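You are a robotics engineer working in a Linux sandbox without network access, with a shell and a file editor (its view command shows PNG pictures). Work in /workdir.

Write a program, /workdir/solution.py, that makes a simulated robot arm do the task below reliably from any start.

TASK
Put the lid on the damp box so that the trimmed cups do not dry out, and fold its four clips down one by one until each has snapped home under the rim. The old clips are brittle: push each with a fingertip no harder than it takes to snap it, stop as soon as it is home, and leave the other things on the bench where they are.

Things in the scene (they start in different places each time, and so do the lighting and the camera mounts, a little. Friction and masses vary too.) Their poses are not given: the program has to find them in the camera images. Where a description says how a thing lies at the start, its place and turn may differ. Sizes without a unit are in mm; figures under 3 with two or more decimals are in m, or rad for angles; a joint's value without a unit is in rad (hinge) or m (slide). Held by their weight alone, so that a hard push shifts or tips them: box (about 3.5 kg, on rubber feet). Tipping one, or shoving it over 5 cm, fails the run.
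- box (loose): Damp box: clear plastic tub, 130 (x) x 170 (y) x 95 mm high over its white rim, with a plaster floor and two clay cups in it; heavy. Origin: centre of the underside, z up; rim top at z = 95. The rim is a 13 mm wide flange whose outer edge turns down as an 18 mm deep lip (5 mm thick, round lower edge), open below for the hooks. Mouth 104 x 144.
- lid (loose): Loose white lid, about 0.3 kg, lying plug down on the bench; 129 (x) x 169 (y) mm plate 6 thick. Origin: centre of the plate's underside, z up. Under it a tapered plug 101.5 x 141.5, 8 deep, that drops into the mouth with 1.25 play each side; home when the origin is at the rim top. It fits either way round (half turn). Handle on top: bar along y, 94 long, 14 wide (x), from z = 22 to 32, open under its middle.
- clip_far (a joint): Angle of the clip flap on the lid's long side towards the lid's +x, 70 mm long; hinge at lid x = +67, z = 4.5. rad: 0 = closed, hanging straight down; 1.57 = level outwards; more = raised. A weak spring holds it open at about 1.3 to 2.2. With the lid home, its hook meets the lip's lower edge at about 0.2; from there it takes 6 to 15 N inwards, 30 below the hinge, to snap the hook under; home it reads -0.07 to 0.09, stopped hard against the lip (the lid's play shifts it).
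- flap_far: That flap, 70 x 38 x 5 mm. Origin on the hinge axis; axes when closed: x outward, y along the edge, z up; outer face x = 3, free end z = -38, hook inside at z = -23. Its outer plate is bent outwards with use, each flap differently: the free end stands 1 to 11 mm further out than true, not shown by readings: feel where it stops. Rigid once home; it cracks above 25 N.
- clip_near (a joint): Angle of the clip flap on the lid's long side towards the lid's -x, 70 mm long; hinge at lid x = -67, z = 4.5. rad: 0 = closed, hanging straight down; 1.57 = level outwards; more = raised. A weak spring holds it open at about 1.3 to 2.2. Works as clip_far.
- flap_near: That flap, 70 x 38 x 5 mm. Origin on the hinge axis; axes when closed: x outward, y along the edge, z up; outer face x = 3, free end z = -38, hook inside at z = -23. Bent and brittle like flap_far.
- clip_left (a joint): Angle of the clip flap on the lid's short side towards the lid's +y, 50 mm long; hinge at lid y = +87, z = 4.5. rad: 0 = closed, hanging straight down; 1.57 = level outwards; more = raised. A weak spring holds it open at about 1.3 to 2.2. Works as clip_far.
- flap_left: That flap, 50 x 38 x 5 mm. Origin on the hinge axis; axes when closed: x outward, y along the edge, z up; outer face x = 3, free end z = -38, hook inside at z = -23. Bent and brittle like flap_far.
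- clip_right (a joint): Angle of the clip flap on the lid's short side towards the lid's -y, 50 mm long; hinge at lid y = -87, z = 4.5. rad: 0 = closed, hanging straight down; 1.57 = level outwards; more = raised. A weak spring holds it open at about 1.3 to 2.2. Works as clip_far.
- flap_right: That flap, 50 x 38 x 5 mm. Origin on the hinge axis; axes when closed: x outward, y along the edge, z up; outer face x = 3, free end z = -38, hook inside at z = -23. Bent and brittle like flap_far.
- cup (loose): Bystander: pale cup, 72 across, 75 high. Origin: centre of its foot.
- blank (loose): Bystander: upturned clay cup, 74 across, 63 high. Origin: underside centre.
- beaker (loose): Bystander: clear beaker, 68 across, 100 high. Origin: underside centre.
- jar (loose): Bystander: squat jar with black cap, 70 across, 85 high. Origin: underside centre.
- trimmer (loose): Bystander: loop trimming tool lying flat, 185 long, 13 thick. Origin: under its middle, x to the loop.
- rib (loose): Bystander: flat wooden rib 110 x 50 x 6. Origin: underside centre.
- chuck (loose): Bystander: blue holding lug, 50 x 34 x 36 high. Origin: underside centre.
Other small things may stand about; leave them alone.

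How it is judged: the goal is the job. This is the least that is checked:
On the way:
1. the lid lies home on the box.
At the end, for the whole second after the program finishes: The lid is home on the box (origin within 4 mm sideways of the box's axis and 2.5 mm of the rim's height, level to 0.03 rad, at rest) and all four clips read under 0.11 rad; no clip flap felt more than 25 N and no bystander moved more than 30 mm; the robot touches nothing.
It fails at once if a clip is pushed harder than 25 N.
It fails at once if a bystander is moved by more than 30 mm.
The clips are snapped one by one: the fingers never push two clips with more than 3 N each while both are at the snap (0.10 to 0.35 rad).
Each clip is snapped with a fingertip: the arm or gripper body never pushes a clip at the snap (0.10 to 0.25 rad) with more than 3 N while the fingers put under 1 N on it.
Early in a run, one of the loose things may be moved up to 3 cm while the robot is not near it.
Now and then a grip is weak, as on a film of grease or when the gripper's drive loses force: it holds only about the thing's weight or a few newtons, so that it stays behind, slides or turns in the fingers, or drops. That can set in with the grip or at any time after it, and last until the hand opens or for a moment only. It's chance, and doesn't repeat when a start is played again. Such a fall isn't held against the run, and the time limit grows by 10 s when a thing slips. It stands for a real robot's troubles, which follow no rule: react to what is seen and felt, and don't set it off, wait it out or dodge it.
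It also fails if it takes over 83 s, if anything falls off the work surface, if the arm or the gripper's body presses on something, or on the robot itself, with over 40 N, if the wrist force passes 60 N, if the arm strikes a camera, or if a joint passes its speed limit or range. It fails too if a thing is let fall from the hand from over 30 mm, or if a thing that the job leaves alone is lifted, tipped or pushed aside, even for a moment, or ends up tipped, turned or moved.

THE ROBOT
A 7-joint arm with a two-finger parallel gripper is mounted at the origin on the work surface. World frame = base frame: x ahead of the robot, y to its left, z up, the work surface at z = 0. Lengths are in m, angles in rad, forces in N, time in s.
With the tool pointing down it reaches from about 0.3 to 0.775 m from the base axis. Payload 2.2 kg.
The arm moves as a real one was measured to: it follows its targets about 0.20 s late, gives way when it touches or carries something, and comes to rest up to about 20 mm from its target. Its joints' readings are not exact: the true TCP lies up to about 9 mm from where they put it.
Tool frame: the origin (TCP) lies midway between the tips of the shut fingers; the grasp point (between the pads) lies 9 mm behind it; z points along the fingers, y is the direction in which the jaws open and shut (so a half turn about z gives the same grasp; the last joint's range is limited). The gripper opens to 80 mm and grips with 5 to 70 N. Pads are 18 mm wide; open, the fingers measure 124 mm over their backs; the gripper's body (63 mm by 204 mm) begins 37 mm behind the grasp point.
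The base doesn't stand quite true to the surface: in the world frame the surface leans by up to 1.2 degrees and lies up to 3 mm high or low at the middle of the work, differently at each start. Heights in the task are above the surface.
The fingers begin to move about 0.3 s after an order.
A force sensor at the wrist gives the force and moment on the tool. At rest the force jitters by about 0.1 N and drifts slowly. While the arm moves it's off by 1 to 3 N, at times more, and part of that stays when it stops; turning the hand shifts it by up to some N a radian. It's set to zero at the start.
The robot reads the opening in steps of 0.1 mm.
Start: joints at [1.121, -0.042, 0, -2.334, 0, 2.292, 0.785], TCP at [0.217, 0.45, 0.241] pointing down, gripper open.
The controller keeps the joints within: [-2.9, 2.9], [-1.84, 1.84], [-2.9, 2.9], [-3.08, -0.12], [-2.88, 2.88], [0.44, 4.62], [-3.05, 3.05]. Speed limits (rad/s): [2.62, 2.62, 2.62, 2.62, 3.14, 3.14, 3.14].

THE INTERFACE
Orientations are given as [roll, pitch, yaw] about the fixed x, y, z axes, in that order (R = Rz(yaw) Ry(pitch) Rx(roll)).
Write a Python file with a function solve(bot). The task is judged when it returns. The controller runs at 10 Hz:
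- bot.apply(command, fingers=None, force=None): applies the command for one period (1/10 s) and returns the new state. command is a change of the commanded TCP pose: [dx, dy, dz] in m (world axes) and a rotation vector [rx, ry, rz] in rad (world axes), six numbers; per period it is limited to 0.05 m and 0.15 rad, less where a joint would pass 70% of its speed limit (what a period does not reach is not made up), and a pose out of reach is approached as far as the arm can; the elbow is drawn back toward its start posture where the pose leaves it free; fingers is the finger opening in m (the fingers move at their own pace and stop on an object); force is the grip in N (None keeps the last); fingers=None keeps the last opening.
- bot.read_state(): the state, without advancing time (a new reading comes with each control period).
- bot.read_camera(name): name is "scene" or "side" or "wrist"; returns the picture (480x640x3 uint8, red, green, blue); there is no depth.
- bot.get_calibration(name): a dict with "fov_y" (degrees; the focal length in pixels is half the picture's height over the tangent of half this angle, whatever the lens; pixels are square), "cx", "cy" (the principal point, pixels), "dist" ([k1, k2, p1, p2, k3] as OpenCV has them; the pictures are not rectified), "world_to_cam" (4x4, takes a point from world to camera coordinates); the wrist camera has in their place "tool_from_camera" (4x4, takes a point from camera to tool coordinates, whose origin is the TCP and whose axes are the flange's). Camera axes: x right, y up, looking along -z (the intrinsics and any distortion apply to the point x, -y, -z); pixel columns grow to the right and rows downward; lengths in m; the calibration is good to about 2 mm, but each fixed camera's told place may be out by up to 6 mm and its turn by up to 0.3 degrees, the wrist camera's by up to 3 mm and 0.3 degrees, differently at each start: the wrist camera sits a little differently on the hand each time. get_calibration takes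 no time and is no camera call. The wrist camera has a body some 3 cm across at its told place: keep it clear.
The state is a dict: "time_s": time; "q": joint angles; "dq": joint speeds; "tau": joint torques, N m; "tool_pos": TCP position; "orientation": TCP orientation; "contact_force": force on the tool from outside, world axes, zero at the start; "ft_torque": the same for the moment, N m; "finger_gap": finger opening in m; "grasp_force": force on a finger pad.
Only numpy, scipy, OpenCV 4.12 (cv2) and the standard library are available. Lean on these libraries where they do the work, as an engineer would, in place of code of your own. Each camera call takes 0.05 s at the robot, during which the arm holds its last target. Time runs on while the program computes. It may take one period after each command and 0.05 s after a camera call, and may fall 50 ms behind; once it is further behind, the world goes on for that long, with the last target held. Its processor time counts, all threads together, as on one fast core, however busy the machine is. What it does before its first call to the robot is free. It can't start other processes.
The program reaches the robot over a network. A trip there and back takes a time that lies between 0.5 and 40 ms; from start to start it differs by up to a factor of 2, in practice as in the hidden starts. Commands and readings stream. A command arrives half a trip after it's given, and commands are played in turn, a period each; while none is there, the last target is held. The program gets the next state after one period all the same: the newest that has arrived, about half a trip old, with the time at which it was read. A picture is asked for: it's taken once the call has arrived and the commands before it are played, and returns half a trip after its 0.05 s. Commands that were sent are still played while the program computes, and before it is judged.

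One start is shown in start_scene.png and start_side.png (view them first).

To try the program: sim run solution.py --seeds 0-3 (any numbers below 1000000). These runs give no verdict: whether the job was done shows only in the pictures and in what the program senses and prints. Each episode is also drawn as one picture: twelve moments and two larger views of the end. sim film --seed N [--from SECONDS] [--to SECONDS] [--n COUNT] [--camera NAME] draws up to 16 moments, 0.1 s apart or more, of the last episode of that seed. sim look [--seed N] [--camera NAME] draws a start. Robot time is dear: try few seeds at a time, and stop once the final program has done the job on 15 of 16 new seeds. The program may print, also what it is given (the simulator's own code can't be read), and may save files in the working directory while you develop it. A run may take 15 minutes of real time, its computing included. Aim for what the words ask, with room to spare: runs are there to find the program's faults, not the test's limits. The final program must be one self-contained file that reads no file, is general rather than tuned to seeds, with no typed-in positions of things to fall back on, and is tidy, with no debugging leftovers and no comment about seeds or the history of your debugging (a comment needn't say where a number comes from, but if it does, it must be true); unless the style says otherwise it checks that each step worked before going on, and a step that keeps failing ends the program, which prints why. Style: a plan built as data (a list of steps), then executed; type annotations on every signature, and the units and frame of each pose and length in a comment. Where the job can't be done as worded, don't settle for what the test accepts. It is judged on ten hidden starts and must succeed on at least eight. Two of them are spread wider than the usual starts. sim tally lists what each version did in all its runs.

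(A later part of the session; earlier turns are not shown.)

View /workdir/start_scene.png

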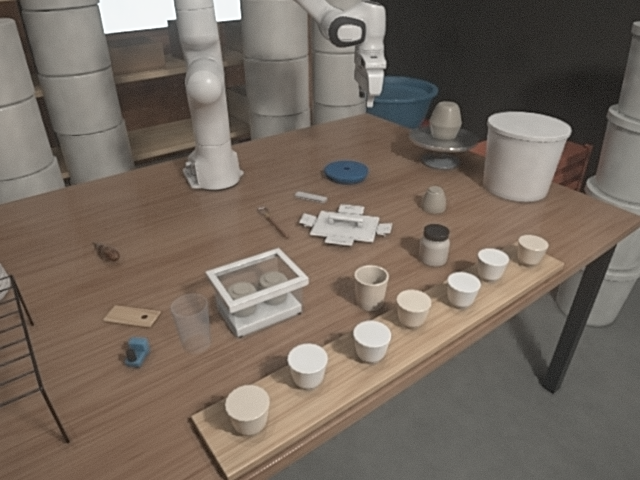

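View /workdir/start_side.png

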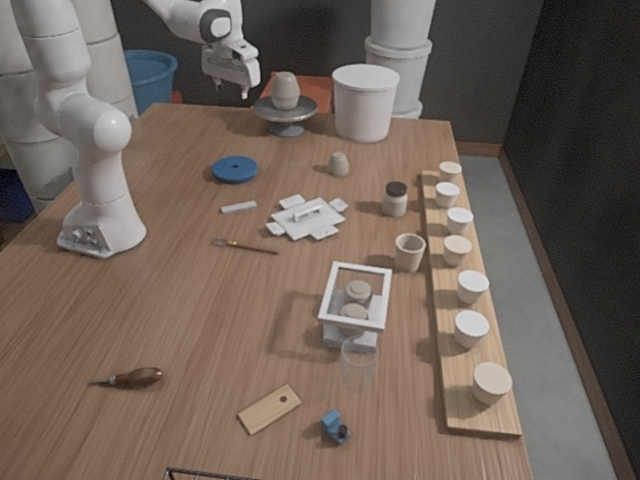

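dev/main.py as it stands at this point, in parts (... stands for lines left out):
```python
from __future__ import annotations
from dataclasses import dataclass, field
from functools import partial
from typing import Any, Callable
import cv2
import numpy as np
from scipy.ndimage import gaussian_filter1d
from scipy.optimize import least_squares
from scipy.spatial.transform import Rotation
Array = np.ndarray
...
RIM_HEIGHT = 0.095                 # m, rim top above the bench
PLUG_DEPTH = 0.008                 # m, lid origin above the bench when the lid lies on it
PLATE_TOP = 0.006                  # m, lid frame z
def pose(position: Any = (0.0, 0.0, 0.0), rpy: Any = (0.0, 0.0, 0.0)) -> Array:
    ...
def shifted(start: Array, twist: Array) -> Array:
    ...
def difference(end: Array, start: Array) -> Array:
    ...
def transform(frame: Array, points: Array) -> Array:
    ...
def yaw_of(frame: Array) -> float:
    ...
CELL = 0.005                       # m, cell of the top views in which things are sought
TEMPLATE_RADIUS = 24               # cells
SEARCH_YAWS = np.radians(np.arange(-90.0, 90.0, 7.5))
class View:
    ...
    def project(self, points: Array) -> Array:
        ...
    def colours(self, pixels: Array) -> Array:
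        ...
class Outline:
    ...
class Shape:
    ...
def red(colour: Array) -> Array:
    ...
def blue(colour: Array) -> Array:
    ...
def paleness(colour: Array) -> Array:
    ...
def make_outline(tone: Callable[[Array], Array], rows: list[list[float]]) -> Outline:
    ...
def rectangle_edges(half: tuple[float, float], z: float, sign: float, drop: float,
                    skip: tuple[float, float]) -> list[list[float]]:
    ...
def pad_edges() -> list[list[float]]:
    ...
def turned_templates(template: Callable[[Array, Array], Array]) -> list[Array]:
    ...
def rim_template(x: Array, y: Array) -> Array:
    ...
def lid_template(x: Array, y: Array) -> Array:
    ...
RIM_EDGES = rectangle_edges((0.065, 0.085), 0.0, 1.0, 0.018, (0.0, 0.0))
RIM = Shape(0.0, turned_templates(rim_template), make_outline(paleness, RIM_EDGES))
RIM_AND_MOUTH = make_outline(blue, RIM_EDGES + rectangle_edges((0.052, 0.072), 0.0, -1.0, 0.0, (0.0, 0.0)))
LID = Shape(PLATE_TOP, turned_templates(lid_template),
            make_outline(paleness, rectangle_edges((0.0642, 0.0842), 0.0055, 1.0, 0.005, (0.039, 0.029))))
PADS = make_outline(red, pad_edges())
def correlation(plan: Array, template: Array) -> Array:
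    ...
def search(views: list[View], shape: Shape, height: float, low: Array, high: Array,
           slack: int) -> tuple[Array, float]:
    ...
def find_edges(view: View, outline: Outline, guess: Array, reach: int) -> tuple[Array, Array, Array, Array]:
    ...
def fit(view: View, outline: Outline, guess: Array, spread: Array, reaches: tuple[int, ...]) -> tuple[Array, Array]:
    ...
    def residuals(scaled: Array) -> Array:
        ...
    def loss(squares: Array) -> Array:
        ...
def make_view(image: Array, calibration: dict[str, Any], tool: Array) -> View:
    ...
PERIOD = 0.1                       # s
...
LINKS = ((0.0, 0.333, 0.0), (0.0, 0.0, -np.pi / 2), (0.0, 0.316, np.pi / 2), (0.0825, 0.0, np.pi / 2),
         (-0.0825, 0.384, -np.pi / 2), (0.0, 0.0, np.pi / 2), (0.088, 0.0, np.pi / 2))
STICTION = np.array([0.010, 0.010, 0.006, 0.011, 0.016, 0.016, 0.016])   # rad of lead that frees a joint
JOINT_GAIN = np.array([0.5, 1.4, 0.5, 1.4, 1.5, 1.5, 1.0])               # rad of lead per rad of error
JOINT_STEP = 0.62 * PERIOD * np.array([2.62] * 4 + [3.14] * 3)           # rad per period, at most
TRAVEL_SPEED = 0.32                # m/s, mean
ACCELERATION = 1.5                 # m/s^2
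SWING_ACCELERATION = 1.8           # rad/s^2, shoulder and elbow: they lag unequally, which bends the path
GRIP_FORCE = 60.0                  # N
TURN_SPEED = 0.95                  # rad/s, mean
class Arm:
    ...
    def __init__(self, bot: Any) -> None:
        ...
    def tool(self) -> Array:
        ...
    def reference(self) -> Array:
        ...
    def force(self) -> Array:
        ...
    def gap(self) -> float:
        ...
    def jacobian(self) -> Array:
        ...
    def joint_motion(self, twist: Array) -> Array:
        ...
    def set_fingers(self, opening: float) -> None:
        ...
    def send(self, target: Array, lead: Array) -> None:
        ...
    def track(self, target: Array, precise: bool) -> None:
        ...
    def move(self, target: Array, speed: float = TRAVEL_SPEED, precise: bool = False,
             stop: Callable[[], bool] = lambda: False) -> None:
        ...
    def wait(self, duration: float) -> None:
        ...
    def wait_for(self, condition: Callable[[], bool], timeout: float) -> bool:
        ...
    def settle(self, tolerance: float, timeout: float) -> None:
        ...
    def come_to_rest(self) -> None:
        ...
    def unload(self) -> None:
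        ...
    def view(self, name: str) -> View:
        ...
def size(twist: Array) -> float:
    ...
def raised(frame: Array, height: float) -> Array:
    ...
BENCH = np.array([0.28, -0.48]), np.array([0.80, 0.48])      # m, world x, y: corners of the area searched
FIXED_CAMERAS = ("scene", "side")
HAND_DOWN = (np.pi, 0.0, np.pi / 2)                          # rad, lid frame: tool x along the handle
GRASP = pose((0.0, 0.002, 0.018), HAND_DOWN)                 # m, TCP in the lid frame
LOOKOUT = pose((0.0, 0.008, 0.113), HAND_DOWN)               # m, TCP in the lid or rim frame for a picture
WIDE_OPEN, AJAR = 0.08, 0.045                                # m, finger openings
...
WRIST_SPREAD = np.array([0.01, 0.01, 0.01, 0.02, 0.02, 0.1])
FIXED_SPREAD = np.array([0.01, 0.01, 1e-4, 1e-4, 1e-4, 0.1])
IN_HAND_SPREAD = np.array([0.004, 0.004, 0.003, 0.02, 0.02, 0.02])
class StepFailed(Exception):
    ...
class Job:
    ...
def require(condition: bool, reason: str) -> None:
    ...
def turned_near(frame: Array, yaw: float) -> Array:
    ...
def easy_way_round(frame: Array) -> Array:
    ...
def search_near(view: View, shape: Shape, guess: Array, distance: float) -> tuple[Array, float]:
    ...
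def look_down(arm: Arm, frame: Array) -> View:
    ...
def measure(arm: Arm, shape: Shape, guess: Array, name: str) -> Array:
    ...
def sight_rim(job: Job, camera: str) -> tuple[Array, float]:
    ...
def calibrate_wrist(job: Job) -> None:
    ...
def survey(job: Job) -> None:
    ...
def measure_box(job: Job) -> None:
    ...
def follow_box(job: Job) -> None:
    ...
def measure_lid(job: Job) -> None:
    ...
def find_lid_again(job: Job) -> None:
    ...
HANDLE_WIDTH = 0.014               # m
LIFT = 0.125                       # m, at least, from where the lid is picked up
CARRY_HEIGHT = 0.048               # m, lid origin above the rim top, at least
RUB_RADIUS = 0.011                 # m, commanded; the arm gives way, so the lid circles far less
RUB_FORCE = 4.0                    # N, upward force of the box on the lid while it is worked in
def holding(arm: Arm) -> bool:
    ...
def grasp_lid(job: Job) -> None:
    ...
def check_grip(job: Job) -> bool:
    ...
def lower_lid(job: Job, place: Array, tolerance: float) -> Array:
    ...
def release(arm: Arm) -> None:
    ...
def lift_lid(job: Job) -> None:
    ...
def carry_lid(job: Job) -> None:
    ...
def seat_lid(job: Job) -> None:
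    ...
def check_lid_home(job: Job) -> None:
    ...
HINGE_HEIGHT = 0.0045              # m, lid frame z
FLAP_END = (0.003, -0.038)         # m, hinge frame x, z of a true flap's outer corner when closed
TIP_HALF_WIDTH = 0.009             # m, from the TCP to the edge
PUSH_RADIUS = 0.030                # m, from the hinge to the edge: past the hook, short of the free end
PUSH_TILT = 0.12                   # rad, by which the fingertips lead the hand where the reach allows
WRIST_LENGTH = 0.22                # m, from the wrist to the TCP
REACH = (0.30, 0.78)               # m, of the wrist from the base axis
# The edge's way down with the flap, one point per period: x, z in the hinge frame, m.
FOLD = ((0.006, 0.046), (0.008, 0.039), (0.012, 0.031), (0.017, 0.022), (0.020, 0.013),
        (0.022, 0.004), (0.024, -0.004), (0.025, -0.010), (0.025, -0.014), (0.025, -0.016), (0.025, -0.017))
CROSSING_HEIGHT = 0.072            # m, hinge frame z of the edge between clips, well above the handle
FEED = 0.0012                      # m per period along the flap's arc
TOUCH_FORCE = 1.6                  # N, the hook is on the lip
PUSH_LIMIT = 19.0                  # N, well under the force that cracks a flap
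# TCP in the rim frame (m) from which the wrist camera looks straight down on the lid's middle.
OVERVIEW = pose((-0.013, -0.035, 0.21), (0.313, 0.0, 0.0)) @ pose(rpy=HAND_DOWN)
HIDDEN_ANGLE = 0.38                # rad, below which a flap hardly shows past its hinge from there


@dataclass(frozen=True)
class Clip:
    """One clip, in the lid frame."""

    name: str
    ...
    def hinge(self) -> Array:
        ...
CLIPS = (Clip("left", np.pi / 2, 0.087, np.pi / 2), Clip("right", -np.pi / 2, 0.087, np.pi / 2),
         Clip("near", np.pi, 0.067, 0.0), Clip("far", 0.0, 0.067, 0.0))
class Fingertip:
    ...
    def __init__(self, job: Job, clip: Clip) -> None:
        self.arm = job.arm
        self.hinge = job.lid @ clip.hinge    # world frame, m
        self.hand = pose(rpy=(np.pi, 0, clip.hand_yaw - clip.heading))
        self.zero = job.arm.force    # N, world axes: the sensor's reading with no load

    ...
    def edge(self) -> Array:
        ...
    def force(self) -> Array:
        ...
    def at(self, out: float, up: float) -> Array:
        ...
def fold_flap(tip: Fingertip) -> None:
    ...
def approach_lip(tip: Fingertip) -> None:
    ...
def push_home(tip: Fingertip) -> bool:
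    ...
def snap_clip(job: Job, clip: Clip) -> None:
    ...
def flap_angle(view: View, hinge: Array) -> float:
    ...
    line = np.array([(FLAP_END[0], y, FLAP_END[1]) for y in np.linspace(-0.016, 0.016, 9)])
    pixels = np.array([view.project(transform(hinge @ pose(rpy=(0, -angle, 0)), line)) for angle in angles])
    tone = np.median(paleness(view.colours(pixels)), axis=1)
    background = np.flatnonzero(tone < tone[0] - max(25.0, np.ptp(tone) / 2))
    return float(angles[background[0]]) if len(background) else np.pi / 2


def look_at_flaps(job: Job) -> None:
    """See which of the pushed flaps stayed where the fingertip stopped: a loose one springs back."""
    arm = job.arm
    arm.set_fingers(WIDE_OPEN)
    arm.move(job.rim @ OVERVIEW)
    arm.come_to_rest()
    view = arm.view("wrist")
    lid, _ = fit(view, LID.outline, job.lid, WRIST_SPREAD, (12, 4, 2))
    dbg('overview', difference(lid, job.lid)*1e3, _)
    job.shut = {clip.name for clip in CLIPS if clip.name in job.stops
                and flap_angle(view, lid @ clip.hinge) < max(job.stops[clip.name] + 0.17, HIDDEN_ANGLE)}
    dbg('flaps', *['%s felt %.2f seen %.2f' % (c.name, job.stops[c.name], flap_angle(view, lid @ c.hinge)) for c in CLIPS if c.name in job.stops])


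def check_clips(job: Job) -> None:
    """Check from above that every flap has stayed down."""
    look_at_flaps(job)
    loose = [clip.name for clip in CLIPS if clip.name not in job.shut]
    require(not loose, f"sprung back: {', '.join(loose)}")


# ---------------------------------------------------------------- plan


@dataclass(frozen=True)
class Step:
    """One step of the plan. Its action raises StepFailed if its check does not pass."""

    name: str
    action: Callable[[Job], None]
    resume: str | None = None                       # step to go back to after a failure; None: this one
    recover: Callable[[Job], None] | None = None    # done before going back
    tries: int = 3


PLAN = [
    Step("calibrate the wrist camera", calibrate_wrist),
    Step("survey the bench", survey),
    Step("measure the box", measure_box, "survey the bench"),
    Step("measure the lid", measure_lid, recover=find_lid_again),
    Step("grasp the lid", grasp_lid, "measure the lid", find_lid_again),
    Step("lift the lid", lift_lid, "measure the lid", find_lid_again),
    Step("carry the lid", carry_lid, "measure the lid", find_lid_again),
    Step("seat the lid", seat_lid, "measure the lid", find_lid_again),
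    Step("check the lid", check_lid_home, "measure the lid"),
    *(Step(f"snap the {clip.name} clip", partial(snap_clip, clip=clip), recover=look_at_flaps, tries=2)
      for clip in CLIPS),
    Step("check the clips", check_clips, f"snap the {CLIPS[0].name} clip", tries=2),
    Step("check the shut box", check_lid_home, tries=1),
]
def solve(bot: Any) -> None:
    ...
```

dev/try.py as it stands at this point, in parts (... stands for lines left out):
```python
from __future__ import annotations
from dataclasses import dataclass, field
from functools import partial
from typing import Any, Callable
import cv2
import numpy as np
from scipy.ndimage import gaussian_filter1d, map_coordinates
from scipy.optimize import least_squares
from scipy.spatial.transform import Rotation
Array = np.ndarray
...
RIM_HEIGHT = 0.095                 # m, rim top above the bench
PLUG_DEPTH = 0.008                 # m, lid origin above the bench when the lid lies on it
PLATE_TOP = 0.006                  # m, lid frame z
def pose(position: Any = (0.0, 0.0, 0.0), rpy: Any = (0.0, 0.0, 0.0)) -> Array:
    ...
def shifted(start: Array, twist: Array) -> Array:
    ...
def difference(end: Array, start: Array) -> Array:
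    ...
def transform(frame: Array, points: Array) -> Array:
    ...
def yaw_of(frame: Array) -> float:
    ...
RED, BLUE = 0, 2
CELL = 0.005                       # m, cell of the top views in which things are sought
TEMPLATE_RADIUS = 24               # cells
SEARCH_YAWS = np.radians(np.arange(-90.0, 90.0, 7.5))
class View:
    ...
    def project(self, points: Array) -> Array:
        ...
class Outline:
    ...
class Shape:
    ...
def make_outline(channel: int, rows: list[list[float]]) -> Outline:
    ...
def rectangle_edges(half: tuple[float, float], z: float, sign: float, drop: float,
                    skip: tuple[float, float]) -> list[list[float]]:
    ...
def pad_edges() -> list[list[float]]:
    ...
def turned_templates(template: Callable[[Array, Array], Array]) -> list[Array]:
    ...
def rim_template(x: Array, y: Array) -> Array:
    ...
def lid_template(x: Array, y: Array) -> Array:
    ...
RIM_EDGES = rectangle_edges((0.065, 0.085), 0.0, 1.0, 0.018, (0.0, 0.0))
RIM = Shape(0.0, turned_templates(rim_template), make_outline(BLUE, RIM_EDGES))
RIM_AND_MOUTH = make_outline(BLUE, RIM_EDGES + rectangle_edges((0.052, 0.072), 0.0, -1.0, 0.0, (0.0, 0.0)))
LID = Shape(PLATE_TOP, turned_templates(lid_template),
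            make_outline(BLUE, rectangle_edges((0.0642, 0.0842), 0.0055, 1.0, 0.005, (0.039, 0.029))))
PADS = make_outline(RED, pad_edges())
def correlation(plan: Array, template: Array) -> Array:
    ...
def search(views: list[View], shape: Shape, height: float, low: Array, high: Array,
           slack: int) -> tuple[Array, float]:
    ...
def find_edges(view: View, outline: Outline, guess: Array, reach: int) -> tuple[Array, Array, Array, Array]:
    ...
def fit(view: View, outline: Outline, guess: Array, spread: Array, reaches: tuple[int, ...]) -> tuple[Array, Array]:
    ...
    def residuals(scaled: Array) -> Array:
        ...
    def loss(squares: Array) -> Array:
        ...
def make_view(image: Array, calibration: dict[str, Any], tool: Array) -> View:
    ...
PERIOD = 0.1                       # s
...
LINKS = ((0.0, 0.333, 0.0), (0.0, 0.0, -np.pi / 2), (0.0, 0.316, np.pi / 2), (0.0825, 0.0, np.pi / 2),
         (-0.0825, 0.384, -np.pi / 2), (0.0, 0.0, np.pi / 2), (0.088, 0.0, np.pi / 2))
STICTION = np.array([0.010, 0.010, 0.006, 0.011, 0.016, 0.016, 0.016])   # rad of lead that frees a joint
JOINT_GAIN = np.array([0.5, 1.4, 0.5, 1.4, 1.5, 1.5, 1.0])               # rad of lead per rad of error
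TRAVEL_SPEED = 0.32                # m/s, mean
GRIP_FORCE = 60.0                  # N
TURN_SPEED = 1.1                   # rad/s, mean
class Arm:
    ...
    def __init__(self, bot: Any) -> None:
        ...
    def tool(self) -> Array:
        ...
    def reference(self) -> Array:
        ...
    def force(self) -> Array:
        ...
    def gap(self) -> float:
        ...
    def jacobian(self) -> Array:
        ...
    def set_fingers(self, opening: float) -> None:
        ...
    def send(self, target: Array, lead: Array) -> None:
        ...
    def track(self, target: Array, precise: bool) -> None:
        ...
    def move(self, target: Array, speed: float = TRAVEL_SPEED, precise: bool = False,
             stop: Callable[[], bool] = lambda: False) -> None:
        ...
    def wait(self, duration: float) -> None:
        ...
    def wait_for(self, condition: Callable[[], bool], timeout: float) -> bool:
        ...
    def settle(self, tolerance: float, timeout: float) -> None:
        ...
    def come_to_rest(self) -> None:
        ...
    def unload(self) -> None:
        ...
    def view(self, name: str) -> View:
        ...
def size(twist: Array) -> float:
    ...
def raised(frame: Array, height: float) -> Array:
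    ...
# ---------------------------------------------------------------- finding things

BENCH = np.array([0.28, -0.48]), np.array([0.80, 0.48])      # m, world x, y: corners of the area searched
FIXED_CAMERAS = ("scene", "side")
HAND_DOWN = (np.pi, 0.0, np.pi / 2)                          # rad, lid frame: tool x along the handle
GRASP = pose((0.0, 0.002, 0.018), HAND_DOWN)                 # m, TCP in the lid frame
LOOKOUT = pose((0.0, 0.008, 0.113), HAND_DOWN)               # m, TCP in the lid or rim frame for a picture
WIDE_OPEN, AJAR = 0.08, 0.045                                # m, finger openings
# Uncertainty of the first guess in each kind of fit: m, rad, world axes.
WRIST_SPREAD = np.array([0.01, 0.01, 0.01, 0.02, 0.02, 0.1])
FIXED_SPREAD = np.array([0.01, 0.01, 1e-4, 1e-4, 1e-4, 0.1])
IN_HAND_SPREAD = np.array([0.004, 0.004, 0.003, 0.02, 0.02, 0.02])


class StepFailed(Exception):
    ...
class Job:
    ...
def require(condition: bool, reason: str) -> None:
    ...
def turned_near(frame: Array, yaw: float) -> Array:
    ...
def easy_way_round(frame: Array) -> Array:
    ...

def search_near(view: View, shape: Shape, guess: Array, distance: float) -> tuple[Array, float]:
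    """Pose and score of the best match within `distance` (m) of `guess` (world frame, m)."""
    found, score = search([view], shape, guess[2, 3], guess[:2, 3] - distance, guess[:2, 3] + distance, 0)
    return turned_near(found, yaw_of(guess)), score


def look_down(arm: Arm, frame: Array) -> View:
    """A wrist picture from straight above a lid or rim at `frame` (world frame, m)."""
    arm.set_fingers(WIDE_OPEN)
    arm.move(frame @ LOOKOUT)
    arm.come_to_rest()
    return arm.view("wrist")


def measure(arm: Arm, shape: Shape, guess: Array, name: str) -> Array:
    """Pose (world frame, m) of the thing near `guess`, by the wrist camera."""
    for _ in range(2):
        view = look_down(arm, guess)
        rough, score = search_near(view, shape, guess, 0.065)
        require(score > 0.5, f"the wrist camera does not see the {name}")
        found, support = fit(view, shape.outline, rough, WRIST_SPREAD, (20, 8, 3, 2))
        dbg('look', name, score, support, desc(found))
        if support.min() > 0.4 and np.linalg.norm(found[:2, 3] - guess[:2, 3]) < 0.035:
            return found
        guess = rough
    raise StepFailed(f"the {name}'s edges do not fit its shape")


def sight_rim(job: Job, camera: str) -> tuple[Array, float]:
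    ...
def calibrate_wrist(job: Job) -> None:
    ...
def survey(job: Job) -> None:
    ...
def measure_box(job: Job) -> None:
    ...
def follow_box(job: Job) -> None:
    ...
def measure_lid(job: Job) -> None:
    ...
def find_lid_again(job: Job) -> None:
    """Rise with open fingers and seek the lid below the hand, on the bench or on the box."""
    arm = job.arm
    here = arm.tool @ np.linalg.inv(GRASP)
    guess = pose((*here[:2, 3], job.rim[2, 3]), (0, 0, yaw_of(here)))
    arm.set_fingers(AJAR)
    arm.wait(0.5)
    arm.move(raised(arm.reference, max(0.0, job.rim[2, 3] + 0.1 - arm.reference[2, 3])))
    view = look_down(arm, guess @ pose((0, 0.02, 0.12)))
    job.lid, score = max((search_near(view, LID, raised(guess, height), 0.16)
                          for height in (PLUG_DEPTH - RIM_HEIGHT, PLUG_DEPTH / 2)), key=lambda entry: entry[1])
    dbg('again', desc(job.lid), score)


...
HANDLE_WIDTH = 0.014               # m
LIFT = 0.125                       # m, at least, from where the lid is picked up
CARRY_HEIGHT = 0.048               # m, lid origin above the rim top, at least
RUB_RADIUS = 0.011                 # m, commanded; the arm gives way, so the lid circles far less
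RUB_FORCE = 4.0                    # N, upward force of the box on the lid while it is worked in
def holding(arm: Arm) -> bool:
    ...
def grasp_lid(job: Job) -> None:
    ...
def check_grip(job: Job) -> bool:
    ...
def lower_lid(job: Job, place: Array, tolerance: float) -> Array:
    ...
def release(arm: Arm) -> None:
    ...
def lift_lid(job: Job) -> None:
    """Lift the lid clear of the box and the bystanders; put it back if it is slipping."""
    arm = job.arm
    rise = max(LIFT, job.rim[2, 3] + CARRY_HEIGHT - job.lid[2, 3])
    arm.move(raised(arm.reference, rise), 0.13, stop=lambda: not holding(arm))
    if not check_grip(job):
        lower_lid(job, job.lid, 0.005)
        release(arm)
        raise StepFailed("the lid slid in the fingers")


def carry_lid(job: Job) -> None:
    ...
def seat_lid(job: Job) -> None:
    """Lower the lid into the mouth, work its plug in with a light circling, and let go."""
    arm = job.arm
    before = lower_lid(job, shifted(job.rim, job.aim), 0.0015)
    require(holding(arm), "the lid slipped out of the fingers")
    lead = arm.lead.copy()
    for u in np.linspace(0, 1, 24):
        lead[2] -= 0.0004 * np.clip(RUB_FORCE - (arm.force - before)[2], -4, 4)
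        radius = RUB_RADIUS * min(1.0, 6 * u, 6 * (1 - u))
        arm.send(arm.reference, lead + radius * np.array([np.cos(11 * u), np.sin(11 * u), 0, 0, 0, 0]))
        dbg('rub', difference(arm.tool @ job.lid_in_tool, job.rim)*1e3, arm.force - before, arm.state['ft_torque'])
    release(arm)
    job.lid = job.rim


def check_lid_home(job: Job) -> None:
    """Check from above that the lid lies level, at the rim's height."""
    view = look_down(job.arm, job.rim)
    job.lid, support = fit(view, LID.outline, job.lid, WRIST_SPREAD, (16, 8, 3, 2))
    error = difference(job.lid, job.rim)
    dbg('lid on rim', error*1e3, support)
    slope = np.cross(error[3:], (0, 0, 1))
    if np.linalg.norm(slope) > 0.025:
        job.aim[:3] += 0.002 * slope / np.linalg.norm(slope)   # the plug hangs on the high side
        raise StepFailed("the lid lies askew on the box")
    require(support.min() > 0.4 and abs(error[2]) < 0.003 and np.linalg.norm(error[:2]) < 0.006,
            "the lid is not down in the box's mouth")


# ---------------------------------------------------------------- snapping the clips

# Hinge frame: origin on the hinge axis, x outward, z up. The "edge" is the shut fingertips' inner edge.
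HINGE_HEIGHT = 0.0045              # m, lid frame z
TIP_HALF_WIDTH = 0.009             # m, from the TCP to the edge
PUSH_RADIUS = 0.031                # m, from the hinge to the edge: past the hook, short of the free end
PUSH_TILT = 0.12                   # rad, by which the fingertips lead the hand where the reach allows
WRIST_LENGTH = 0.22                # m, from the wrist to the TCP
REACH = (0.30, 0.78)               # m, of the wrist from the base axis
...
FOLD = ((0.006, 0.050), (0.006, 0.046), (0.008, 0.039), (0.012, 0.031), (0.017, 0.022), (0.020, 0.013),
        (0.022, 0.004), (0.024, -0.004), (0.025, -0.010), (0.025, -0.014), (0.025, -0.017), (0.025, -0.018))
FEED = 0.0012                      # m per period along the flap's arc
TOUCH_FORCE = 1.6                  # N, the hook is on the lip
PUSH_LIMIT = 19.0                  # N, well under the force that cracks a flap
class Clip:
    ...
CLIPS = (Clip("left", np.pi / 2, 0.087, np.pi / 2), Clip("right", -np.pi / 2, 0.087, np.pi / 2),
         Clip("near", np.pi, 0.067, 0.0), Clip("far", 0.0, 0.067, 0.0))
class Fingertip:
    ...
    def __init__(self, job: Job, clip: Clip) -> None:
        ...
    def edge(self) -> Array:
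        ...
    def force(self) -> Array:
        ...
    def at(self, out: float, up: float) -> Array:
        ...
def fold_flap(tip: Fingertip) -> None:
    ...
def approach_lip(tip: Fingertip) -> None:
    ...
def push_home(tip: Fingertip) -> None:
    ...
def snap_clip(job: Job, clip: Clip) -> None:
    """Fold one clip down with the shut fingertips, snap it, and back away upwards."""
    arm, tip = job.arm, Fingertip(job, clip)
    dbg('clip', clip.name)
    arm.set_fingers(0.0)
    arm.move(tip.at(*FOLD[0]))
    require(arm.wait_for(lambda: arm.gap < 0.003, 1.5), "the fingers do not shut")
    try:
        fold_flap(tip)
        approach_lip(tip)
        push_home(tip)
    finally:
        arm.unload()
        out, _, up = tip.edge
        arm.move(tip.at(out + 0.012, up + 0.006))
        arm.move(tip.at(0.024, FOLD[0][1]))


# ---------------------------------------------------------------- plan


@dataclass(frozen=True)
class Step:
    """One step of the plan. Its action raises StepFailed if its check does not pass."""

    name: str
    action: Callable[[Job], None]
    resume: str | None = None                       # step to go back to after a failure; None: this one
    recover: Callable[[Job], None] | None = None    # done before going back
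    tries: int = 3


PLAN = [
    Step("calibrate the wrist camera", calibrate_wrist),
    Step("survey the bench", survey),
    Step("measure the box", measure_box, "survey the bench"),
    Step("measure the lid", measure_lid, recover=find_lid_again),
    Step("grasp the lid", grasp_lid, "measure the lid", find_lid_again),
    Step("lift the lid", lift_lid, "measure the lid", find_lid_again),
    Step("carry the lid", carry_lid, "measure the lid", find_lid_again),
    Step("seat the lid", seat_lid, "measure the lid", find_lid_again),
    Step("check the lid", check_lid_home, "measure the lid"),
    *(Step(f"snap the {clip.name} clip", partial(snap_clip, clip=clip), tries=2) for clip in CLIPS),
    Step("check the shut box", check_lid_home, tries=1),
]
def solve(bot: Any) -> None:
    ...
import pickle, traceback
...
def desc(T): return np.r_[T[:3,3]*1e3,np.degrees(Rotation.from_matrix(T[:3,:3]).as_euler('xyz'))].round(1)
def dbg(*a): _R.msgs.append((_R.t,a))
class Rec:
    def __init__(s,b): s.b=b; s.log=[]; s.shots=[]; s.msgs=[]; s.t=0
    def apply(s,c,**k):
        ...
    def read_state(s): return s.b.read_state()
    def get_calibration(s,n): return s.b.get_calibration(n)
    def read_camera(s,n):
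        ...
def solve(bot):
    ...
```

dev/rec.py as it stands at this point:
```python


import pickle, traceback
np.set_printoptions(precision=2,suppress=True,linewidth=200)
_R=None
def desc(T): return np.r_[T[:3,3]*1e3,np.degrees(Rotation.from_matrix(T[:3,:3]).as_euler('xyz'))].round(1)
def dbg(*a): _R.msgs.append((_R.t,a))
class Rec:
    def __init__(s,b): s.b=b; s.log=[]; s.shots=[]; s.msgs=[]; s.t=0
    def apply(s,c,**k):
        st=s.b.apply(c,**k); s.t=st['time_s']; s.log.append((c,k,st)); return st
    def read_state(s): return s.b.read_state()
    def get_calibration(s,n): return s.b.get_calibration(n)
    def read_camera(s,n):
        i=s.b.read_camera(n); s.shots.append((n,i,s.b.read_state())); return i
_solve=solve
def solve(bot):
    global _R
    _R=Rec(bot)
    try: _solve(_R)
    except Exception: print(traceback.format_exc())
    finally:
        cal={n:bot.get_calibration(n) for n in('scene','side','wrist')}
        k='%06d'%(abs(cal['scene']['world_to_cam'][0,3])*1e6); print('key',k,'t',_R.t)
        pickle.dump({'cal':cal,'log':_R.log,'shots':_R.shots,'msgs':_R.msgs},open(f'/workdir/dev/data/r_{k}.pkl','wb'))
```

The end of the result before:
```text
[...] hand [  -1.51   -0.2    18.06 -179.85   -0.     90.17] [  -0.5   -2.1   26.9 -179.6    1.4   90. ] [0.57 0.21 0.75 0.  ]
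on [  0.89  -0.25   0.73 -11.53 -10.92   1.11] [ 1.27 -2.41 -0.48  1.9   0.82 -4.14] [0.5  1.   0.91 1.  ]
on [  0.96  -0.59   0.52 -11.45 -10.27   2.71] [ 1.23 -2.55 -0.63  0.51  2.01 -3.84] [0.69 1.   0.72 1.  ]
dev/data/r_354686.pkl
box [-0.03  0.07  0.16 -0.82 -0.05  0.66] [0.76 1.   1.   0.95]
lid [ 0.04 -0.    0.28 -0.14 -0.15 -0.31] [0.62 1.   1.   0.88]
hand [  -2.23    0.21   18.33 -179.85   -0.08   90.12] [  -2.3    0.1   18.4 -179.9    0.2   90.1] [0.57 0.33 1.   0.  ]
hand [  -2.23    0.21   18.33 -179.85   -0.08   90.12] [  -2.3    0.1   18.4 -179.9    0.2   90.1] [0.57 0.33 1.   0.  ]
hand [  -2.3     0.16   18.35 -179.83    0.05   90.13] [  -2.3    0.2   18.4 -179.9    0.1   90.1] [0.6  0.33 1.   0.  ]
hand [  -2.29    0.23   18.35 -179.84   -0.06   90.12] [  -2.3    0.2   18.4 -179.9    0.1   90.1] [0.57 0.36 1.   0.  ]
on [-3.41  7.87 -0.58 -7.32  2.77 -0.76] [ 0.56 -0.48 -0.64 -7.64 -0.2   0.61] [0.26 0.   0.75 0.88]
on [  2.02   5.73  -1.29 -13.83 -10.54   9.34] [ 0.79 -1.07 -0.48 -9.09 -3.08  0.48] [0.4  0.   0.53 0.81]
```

```bash
cd /workdir; python3 -c "
import pickle,cv2,numpy as np
D=pickle.load(open('dev/data/r_339560.pkl','rb'))
W=[i[:,:,::-1] for n,i,s in D['shots'] if n=='wrist']
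cv2.imwrite('pics/m.png',cv2.resize(W[5][20:460,60:560],None,fx=3,fy=3,interpolation=cv2.INTER_CUBIC))"
```

View /workdir/pics/m.png

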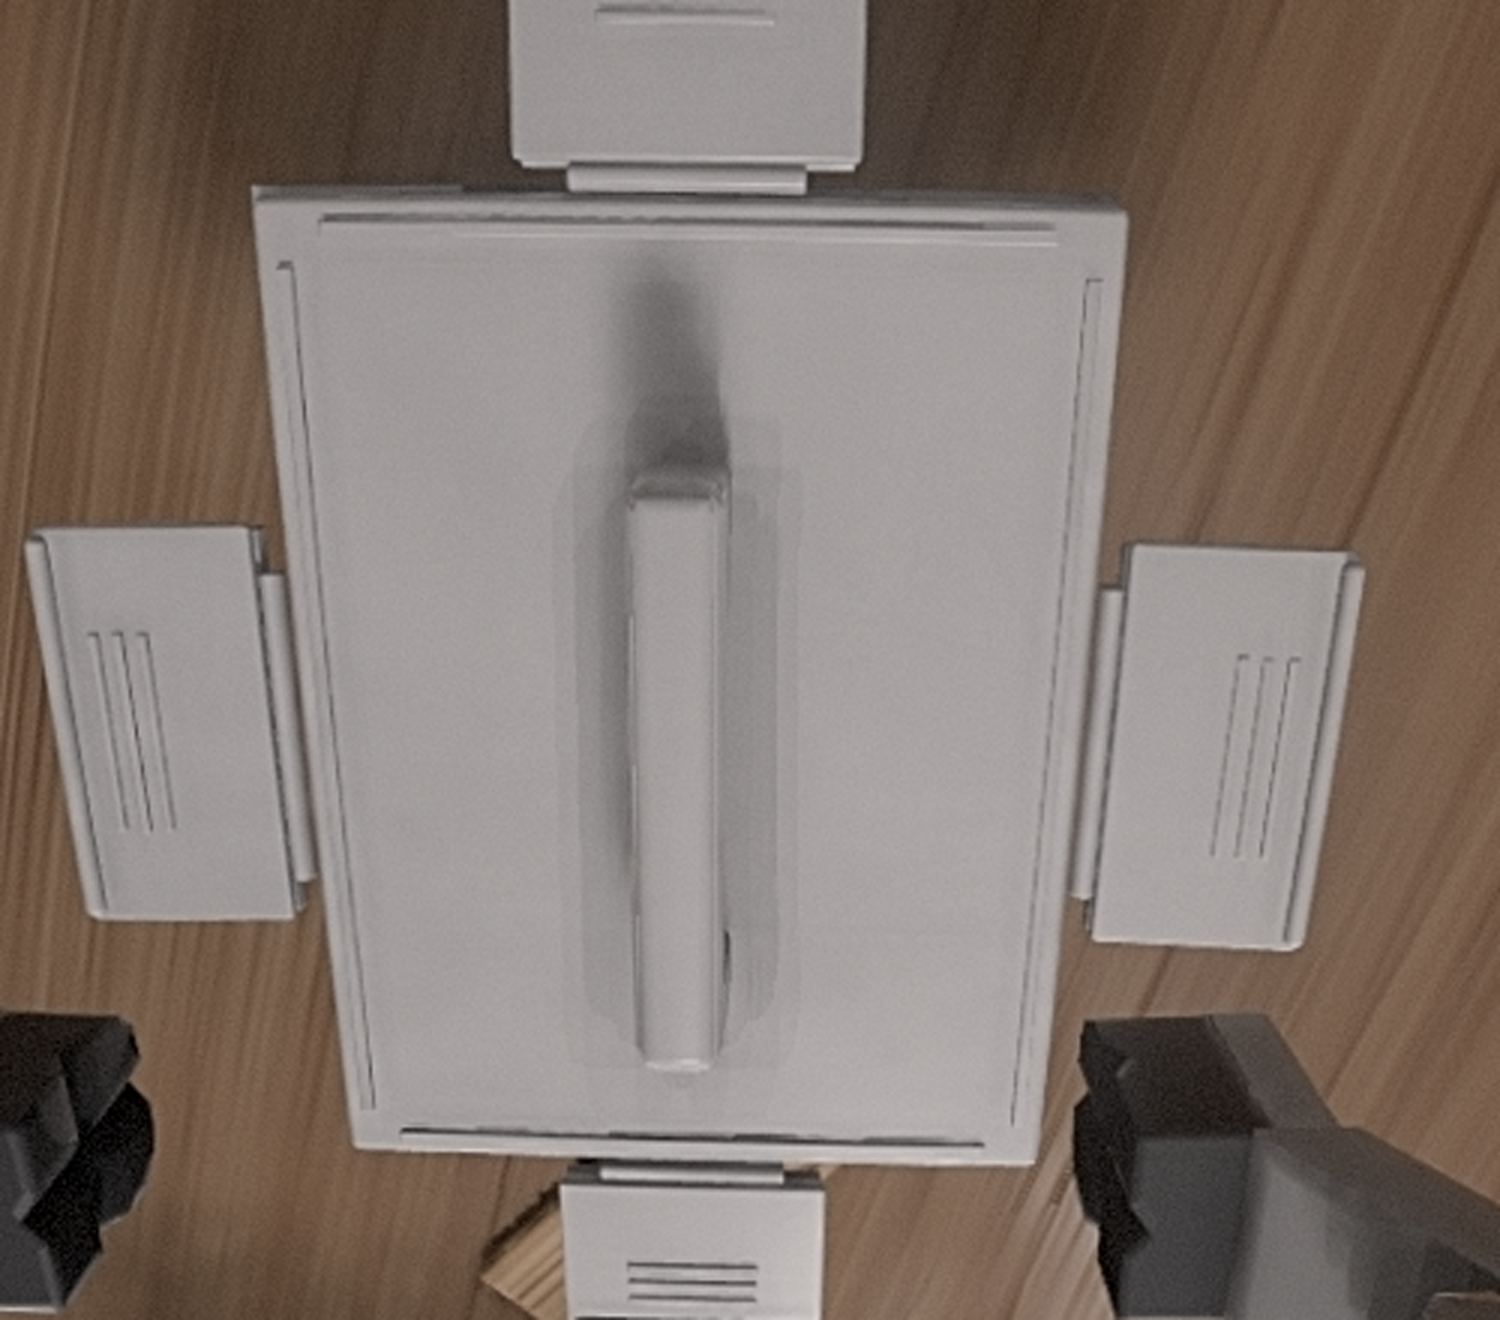

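```bash
cd /workdir; python3 - <<'E'
s=open('dev/main.py').read()
def rep(a,b,n=1):
    global s
    assert s.count(a)>=1,a
    s=s.replace(a,b)
rep("""# TCP in the rim frame (m) from which the wrist camera looks straight down on the lid's middle.
OVERVIEW = pose((-0.013, -0.035, 0.21), (0.313, 0.0, 0.0)) @ pose(rpy=HAND_DOWN)
HIDDEN_ANGLE = 0.38                # rad, below which a flap hardly shows past its hinge from there
""","""HIDDEN_ANGLE = 0.40                # rad, below which a flap hardly shows past its hinge in the overview
""")
rep("WIDE_OPEN, AJAR =","""# TCP in the rim frame (m) from which the wrist camera looks straight down on the box's middle.
OVERVIEW = pose((-0.013, -0.035, 0.18), (0.313, 0.0, 0.0)) @ pose(rpy=HAND_DOWN)
WIDE_OPEN, AJAR =""")
rep('''def look_down(arm: Arm, frame: Array) -> View:
    """A wrist picture from straight above a lid or rim at `frame` (world frame, m)."""
    arm.set_fingers(WIDE_OPEN)
    arm.move(frame @ LOOKOUT)''','''def look_from(arm: Arm, tool: Array) -> View:
    """A wrist picture with the fingers open and the TCP at `tool` (world frame, m)."""
    arm.set_fingers(WIDE_OPEN)
    arm.move(tool)''')
rep("look_down(arm, guess)","look_from(arm, guess @ LOOKOUT)")
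rep("look_down(arm, guess @ pose((0, 0.02, 0.12)))","look_from(arm, raised(guess @ OVERVIEW, 0.06))")
a=s.index("def check_lid_home"); b=s.index("    error = difference(job.lid, job.rim)")
s=s[:a]+'''def overview(job: Job) -> tuple[View, Array]:
    """Measure the lid on the box; returns the picture and the share of each edge that fits."""
    view = look_from(job.arm, job.rim @ OVERVIEW)
    job.lid, support = fit(view, LID.outline, job.rim, WRIST_SPREAD, (16, 8, 3, 2))
    return view, support


def require_home(job: Job, support: Array) -> None:
    """Fail unless the measured lid lies level, at the rim's height; if askew, correct the aim."""
'''+s[b:]
rep('''            "the lid is not down in the box's mouth")
''','''            "the lid is not down in the box's mouth")


def check_lid(job: Job) -> None:
    """Rise clear of the handle and check that the lid is home."""
    job.arm.move(raised(job.arm.reference, 0.04))
    require_home(job, overview(job)[1])
''')
rep("    release(arm)\n    job.lid = job.rim\n","    release(arm)\n")
rep("self.hinge = job.lid @ clip.hinge","self.hinge = job.rim @ clip.hinge")
a=s.index("def look_at_flaps"); b=s.index("    loose = [")
s=s[:a]+'''def look_at_flaps(job: Job) -> Array:
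    """See which pushed flaps stayed where the fingertip stopped; a loose one springs back.

    Returns the share of each of the lid's edges that fits.
    """
    view, support = overview(job)
    job.shut = {clip.name for clip in CLIPS if clip.name in job.stops
                and flap_angle(view, job.lid @ clip.hinge) < max(job.stops[clip.name] + 0.17, HIDDEN_ANGLE)}
    dbg('flaps', *['%s felt %.2f seen %.2f' % (c.name, job.stops[c.name], flap_angle(view, job.lid @ c.hinge)) for c in CLIPS if c.name in job.stops])
    return support


def check_box_shut(job: Job) -> None:
    """Check from above that the lid is still home and every flap has stayed down."""
    require_home(job, look_at_flaps(job))
'''+s[b:]
rep('''    Step("check the clips", check_clips, f"snap the {CLIPS[0].name} clip", tries=2),
    Step("check the shut box", check_lid_home, tries=1),
''','''    Step("check the shut box", check_box_shut, f"snap the {CLIPS[0].name} clip", tries=2),
''')
rep('"check the lid", check_lid_home','"check the lid", check_lid')
rep("recover: Callable[[Job], None] | None = None    #","recover: Callable[[Job], Any] | None = None     #")
rep("dbg('rub', difference(arm.tool @ job.lid_in_tool, job.rim)*1e3,","dbg('rub', difference(np.linalg.inv(job.rim) @ arm.tool @ job.lid_in_tool, np.eye(4))*1e3,")
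open('dev/main.py','w').write(s)
E
cat > dev/sum.py <<'E'
import sys,pickle,numpy as np,cv2
np.set_printoptions(precision=1,suppress=True,linewidth=200)
ims=[]
for k in sys.argv[1:]:
    D=pickle.load(open(f'/workdir/dev/data/r_{k}.pkl','rb')); M=D['msgs']; print('==',k,'rim',[a[-1] for t,a in M if a[0]=='look' and a[1]=='box'][-1:])
    R=np.array([a[1] for t,a in M if a[0]=='rub'])
    if len(R): print('  rub first',R[0,:3],'x',R[8:,0].min().round(1),R[8:,0].max().round(1),'y',R[6:,1].min().round(1),R[6:,1].max().round(1),'z',R[-1,2].round(1))
    cur=[]
    for t,a in M+[(0,('clip',''))]:
        if a[0]=='clip':
            P=[b for b in cur if b[0]=='push']; F=[b for b in cur if b[0]=='fold']
            if P:
                s=[float(b[3].split()[-1]) for b in P]; f=[np.linalg.norm(b[2]) for b in P]; j=[b[4] for b in P]
                print('  %-5s'%name,'foldx %.0f'%max(b[1][0] for b in F),'touch',P[0][1],'stop',P[-1][1],'travel %.1f'%(s[0]-s[-1]),'peak %.1f end %.1f'%(max(f[:-2]),f[-1]),'minFz %.1f'%min(b[2][2] for b in P),'n',len(P),'jump %.1f'%max(s[i]-s[i+2] for i in range(len(s)-2)))
            cur=[]; name=a[1]
        cur.append(a)
        if a[0] in('lid on rim','flaps','again') or a[0]=='follow' and max([np.abs(x[:2]).max() for x in a[1:]]+[0])>1 or a[0]=='follow' and len(a)<3 or a[0]=='in hand' and np.abs(a[2][:3]).max()>2.2: print('  %.1f'%t,*a)
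    ims.append([i[:,:,::-1] for n,i,s in D['shots'] if n=='wrist'][-1][40:440,100:540])
ims+=[ims[0]*0]*(-len(ims)%4); cv2.imwrite('/workdir/pics/m.png',np.vstack([np.hstack(ims[i:i+4]) for i in range(0,len(ims),4)]))
E
cat > dev/go.sh <<'E'
cd /workdir; cat dev/main.py dev/rec.py > dev/try.py; sim run dev/try.py --seeds $1 | grep -v -e 'printed:' -e drawn | sed 's/(forces smoothed.*limit)//' | tee dev/last.txt; python3 dev/sum.py $(awk '$1=="key"{print $2}' dev/last.txt)
E
bash dev/go.sh 10,2,7,9
```

View /workdir/pics/m.png

```text
seed 10: ran (73.57 s, 1.45 s of it while the program computed)
  peaks : {'wrist_N': 11.38, 'joint_speed': 0.54}
    The box has been moved.
    21.1 s: could not check the lid: the lid lies askew on the box.
    Done after 72.2 s: the lid is home and all four clips snapped.
    key 354686 t 72.1167
seed 2: stopped at 83.00 s: out of time (83.0 s, 1.33 s of it while the program computed)
  peaks : {'wrist_N': 19.54, 'joint_speed': 0.65}
    57.4 s: could not check the shut box: sprung back: far.
    68.9 s: could not snap the far clip: no snap was felt.
seed 7: ran (59.48 s, 1.23 s of it while the program computed)
  peaks : {'wrist_N': 7.72, 'joint_speed': 0.48}
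    Done after 58.0 s: the lid is home and all four clips snapped.
    key 331476 t 57.9667
seed 9: ran (81.99 s, 1.13 s of it while the program computed)
  peaks : {'wrist_N': 19.13, 'joint_speed': 0.54}
    55.6 s: could not check the shut box: sprung back: far.
    67.0 s: could not snap the far clip: no snap was felt.
    80.7 s: could not snap the far clip: no snap was felt.
    Giving up.
    key 345085 t 80.675
4 run
== 354686 rim [array([669.6,  19.4, 100.7,  -0.5,   0.5, -11.6])]
  rub first [-1.7 -0.1  3.5] x -2.8 1.7 y -0.2 2.9 z -1.4
  10.6 follow [-14.1  10.4   0.    0.    0.    2. ] [-13.2  10.3  -0.    0.   -0.   15.5]
  21.0 lid on rim [  0.3  -0.8   1.4 -27.4 -41.    0.3] [1. 1. 1. 1.]
  36.2 lid on rim [-1.6 -0.8 -1.1 -8.6  2.1 -2.6] [1. 1. 1. 1.]
  left  foldx 24 touch [ 17.4  -1.5 -23.9] stop [ 10.6  -2.8 -29. ] travel 8.3 peak 7.6 end 7.8 minFz 1.7 n 18 jump 3.4
  right foldx 25 touch [  8.1  -1.6 -29.1] stop [  2.3  -1.5 -31. ] travel 5.9 peak 4.7 end 6.2 minFz -0.5 n 11 jump 3.2
  near  foldx 28 touch [ 15.1  -0.  -25.4] stop [  8.9  -0.1 -28.6] travel 7.0 peak 6.3 end 11.2 minFz 1.6 n 12 jump 3.1
  72.1 flaps left felt 0.26 seen 0.28 right felt -0.02 seen 0.30 near felt 0.20 seen 0.30 far felt 0.19 seen 0.32
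  72.1 lid on rim [-1.5 -0.7 -1.8 -6.6  1.5 -3. ] [1. 1. 1. 1.]
  far   foldx 22 touch [ 16.    1.3 -29.4] stop [  9.3   1.5 -32.8] travel 6.6 peak 5.1 end 5.1 minFz -0.9 n 11 jump 3.4
== 331476 rim [array([ 637. , -171.2,   99.8,    0. ,   -0.5,   -8.8])]
  rub first [-0.5  0.6  2.3] x -0.6 2.0 y -0.0 1.8 z -0.9
  22.3 lid on rim [-1.7 -3.3 -2.5 -9.6  4.1 -4.9] [1. 1. 1. 1.]
  left  foldx 25 touch [ 18.6   1.3 -22.6] stop [ 13.2   0.5 -26.9] travel 7.0 peak 5.2 end 5.3 minFz 1.7 n 12 jump 3.5
  right foldx 23 touch [ 10.9   1.2 -27.8] stop [  4.2   1.8 -30.6] travel 7.2 peak 6.8 end 7.3 minFz 0.9 n 16 jump 3.7
  near  foldx 27 touch [ 11.   -0.8 -28.5] stop [  5.3  -0.7 -30.9] travel 5.9 peak 4.3 end 7.6 minFz 1.1 n 9 jump 3.1
  58.0 flaps left felt 0.36 seen 0.16 right felt 0.04 seen 0.30 near felt 0.07 seen 0.28 far felt 0.12 seen 0.22
  58.0 lid on rim [-1.5 -3.4 -3.  -7.2  4.1 -5.1] [1. 1. 1. 1.]
  far   foldx 23 touch [ 14.5   0.2 -29.9] stop [  7.1   0.4 -32.9] travel 7.2 peak 5.8 end 5.5 minFz -1.3 n 12 jump 3.8
== 345085 rim [array([ 446.8, -219.4,  100.2,   -0.8,    0.9,   10. ])]
  rub first [-1.1  1.9  5.2] x -0.8 2.5 y -0.4 2.3 z -0.1
  13.1 in hand [  -2.1   -2.8   19.7 -179.9    0.2   90.2] [-2.7 -1.1 -1.4  3.6  0.4 -4.7] [0.6 0.  0.9 0. ] [-0.2  0.2 -3.4] 0.013365 59.99790608882904
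  13.1 in hand [  -1.4   -0.2   24.9 -179.7   -0.1   90.1] [-0.4  0.  -6.6  5.5  6.1 -3.8] [0.7 0.5 1.  0. ] [-0.2  0.2 -3.4] 0.013365 59.99790608882904
  21.1 lid on rim [-3.5 -3.5 -0.9  5.8  7.3 -0.2] [0.9 1.  1.  1. ]
  left  foldx 24 touch [ 13.4   0.6 -26.7] stop [  7.9   0.6 -29. ] travel 6.0 peak 4.0 end 5.2 minFz 1.6 n 10 jump 3.2
  right foldx 22 touch [ 15.9   1.4 -25.8] stop [  9.    2.1 -30.1] travel 7.8 peak 6.5 end 6.7 minFz 1.0 n 17 jump 3.7
  near  foldx 24 touch [ 13.   -0.7 -26.6] stop [  6.8  -0.7 -29.6] travel 6.9 peak 5.3 end 8.0 minFz 1.5 n 11 jump 3.4
  55.6 flaps left felt 0.17 seen 0.28 right felt 0.20 seen 0.34 near felt 0.13 seen 0.34 far felt 0.23 seen 1.57
  55.6 lid on rim [-3.5 -3.5 -0.8  2.7  7.8  0.6] [0.9 1.  1.  1. ]
  far   foldx 24 touch [ 16.6  -1.6 -27.2] stop [ 10.   -1.4 -30.3] travel 6.9 peak 5.0 end 5.1 minFz 2.3 n 13 jump 3.5
  69.2 flaps left felt 0.17 seen 0.28 right felt 0.20 seen 0.34 near felt 0.13 seen 0.34 far felt 0.20 seen 1.57
  far   foldx 23 touch [ 10.9  -0.9 -31.2] stop [  9.4  -0.5 -31.4] travel 1.4 peak 18.1 end 19.0 minFz -0.3 n 37 jump 0.2
  far   foldx 23 touch [ 10.9  -0.9 -31.2] stop [  9.4  -0.5 -31.5] travel 1.4 peak 18.4 end 19.6 minFz -0.4 n 37 jump 0.2
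```

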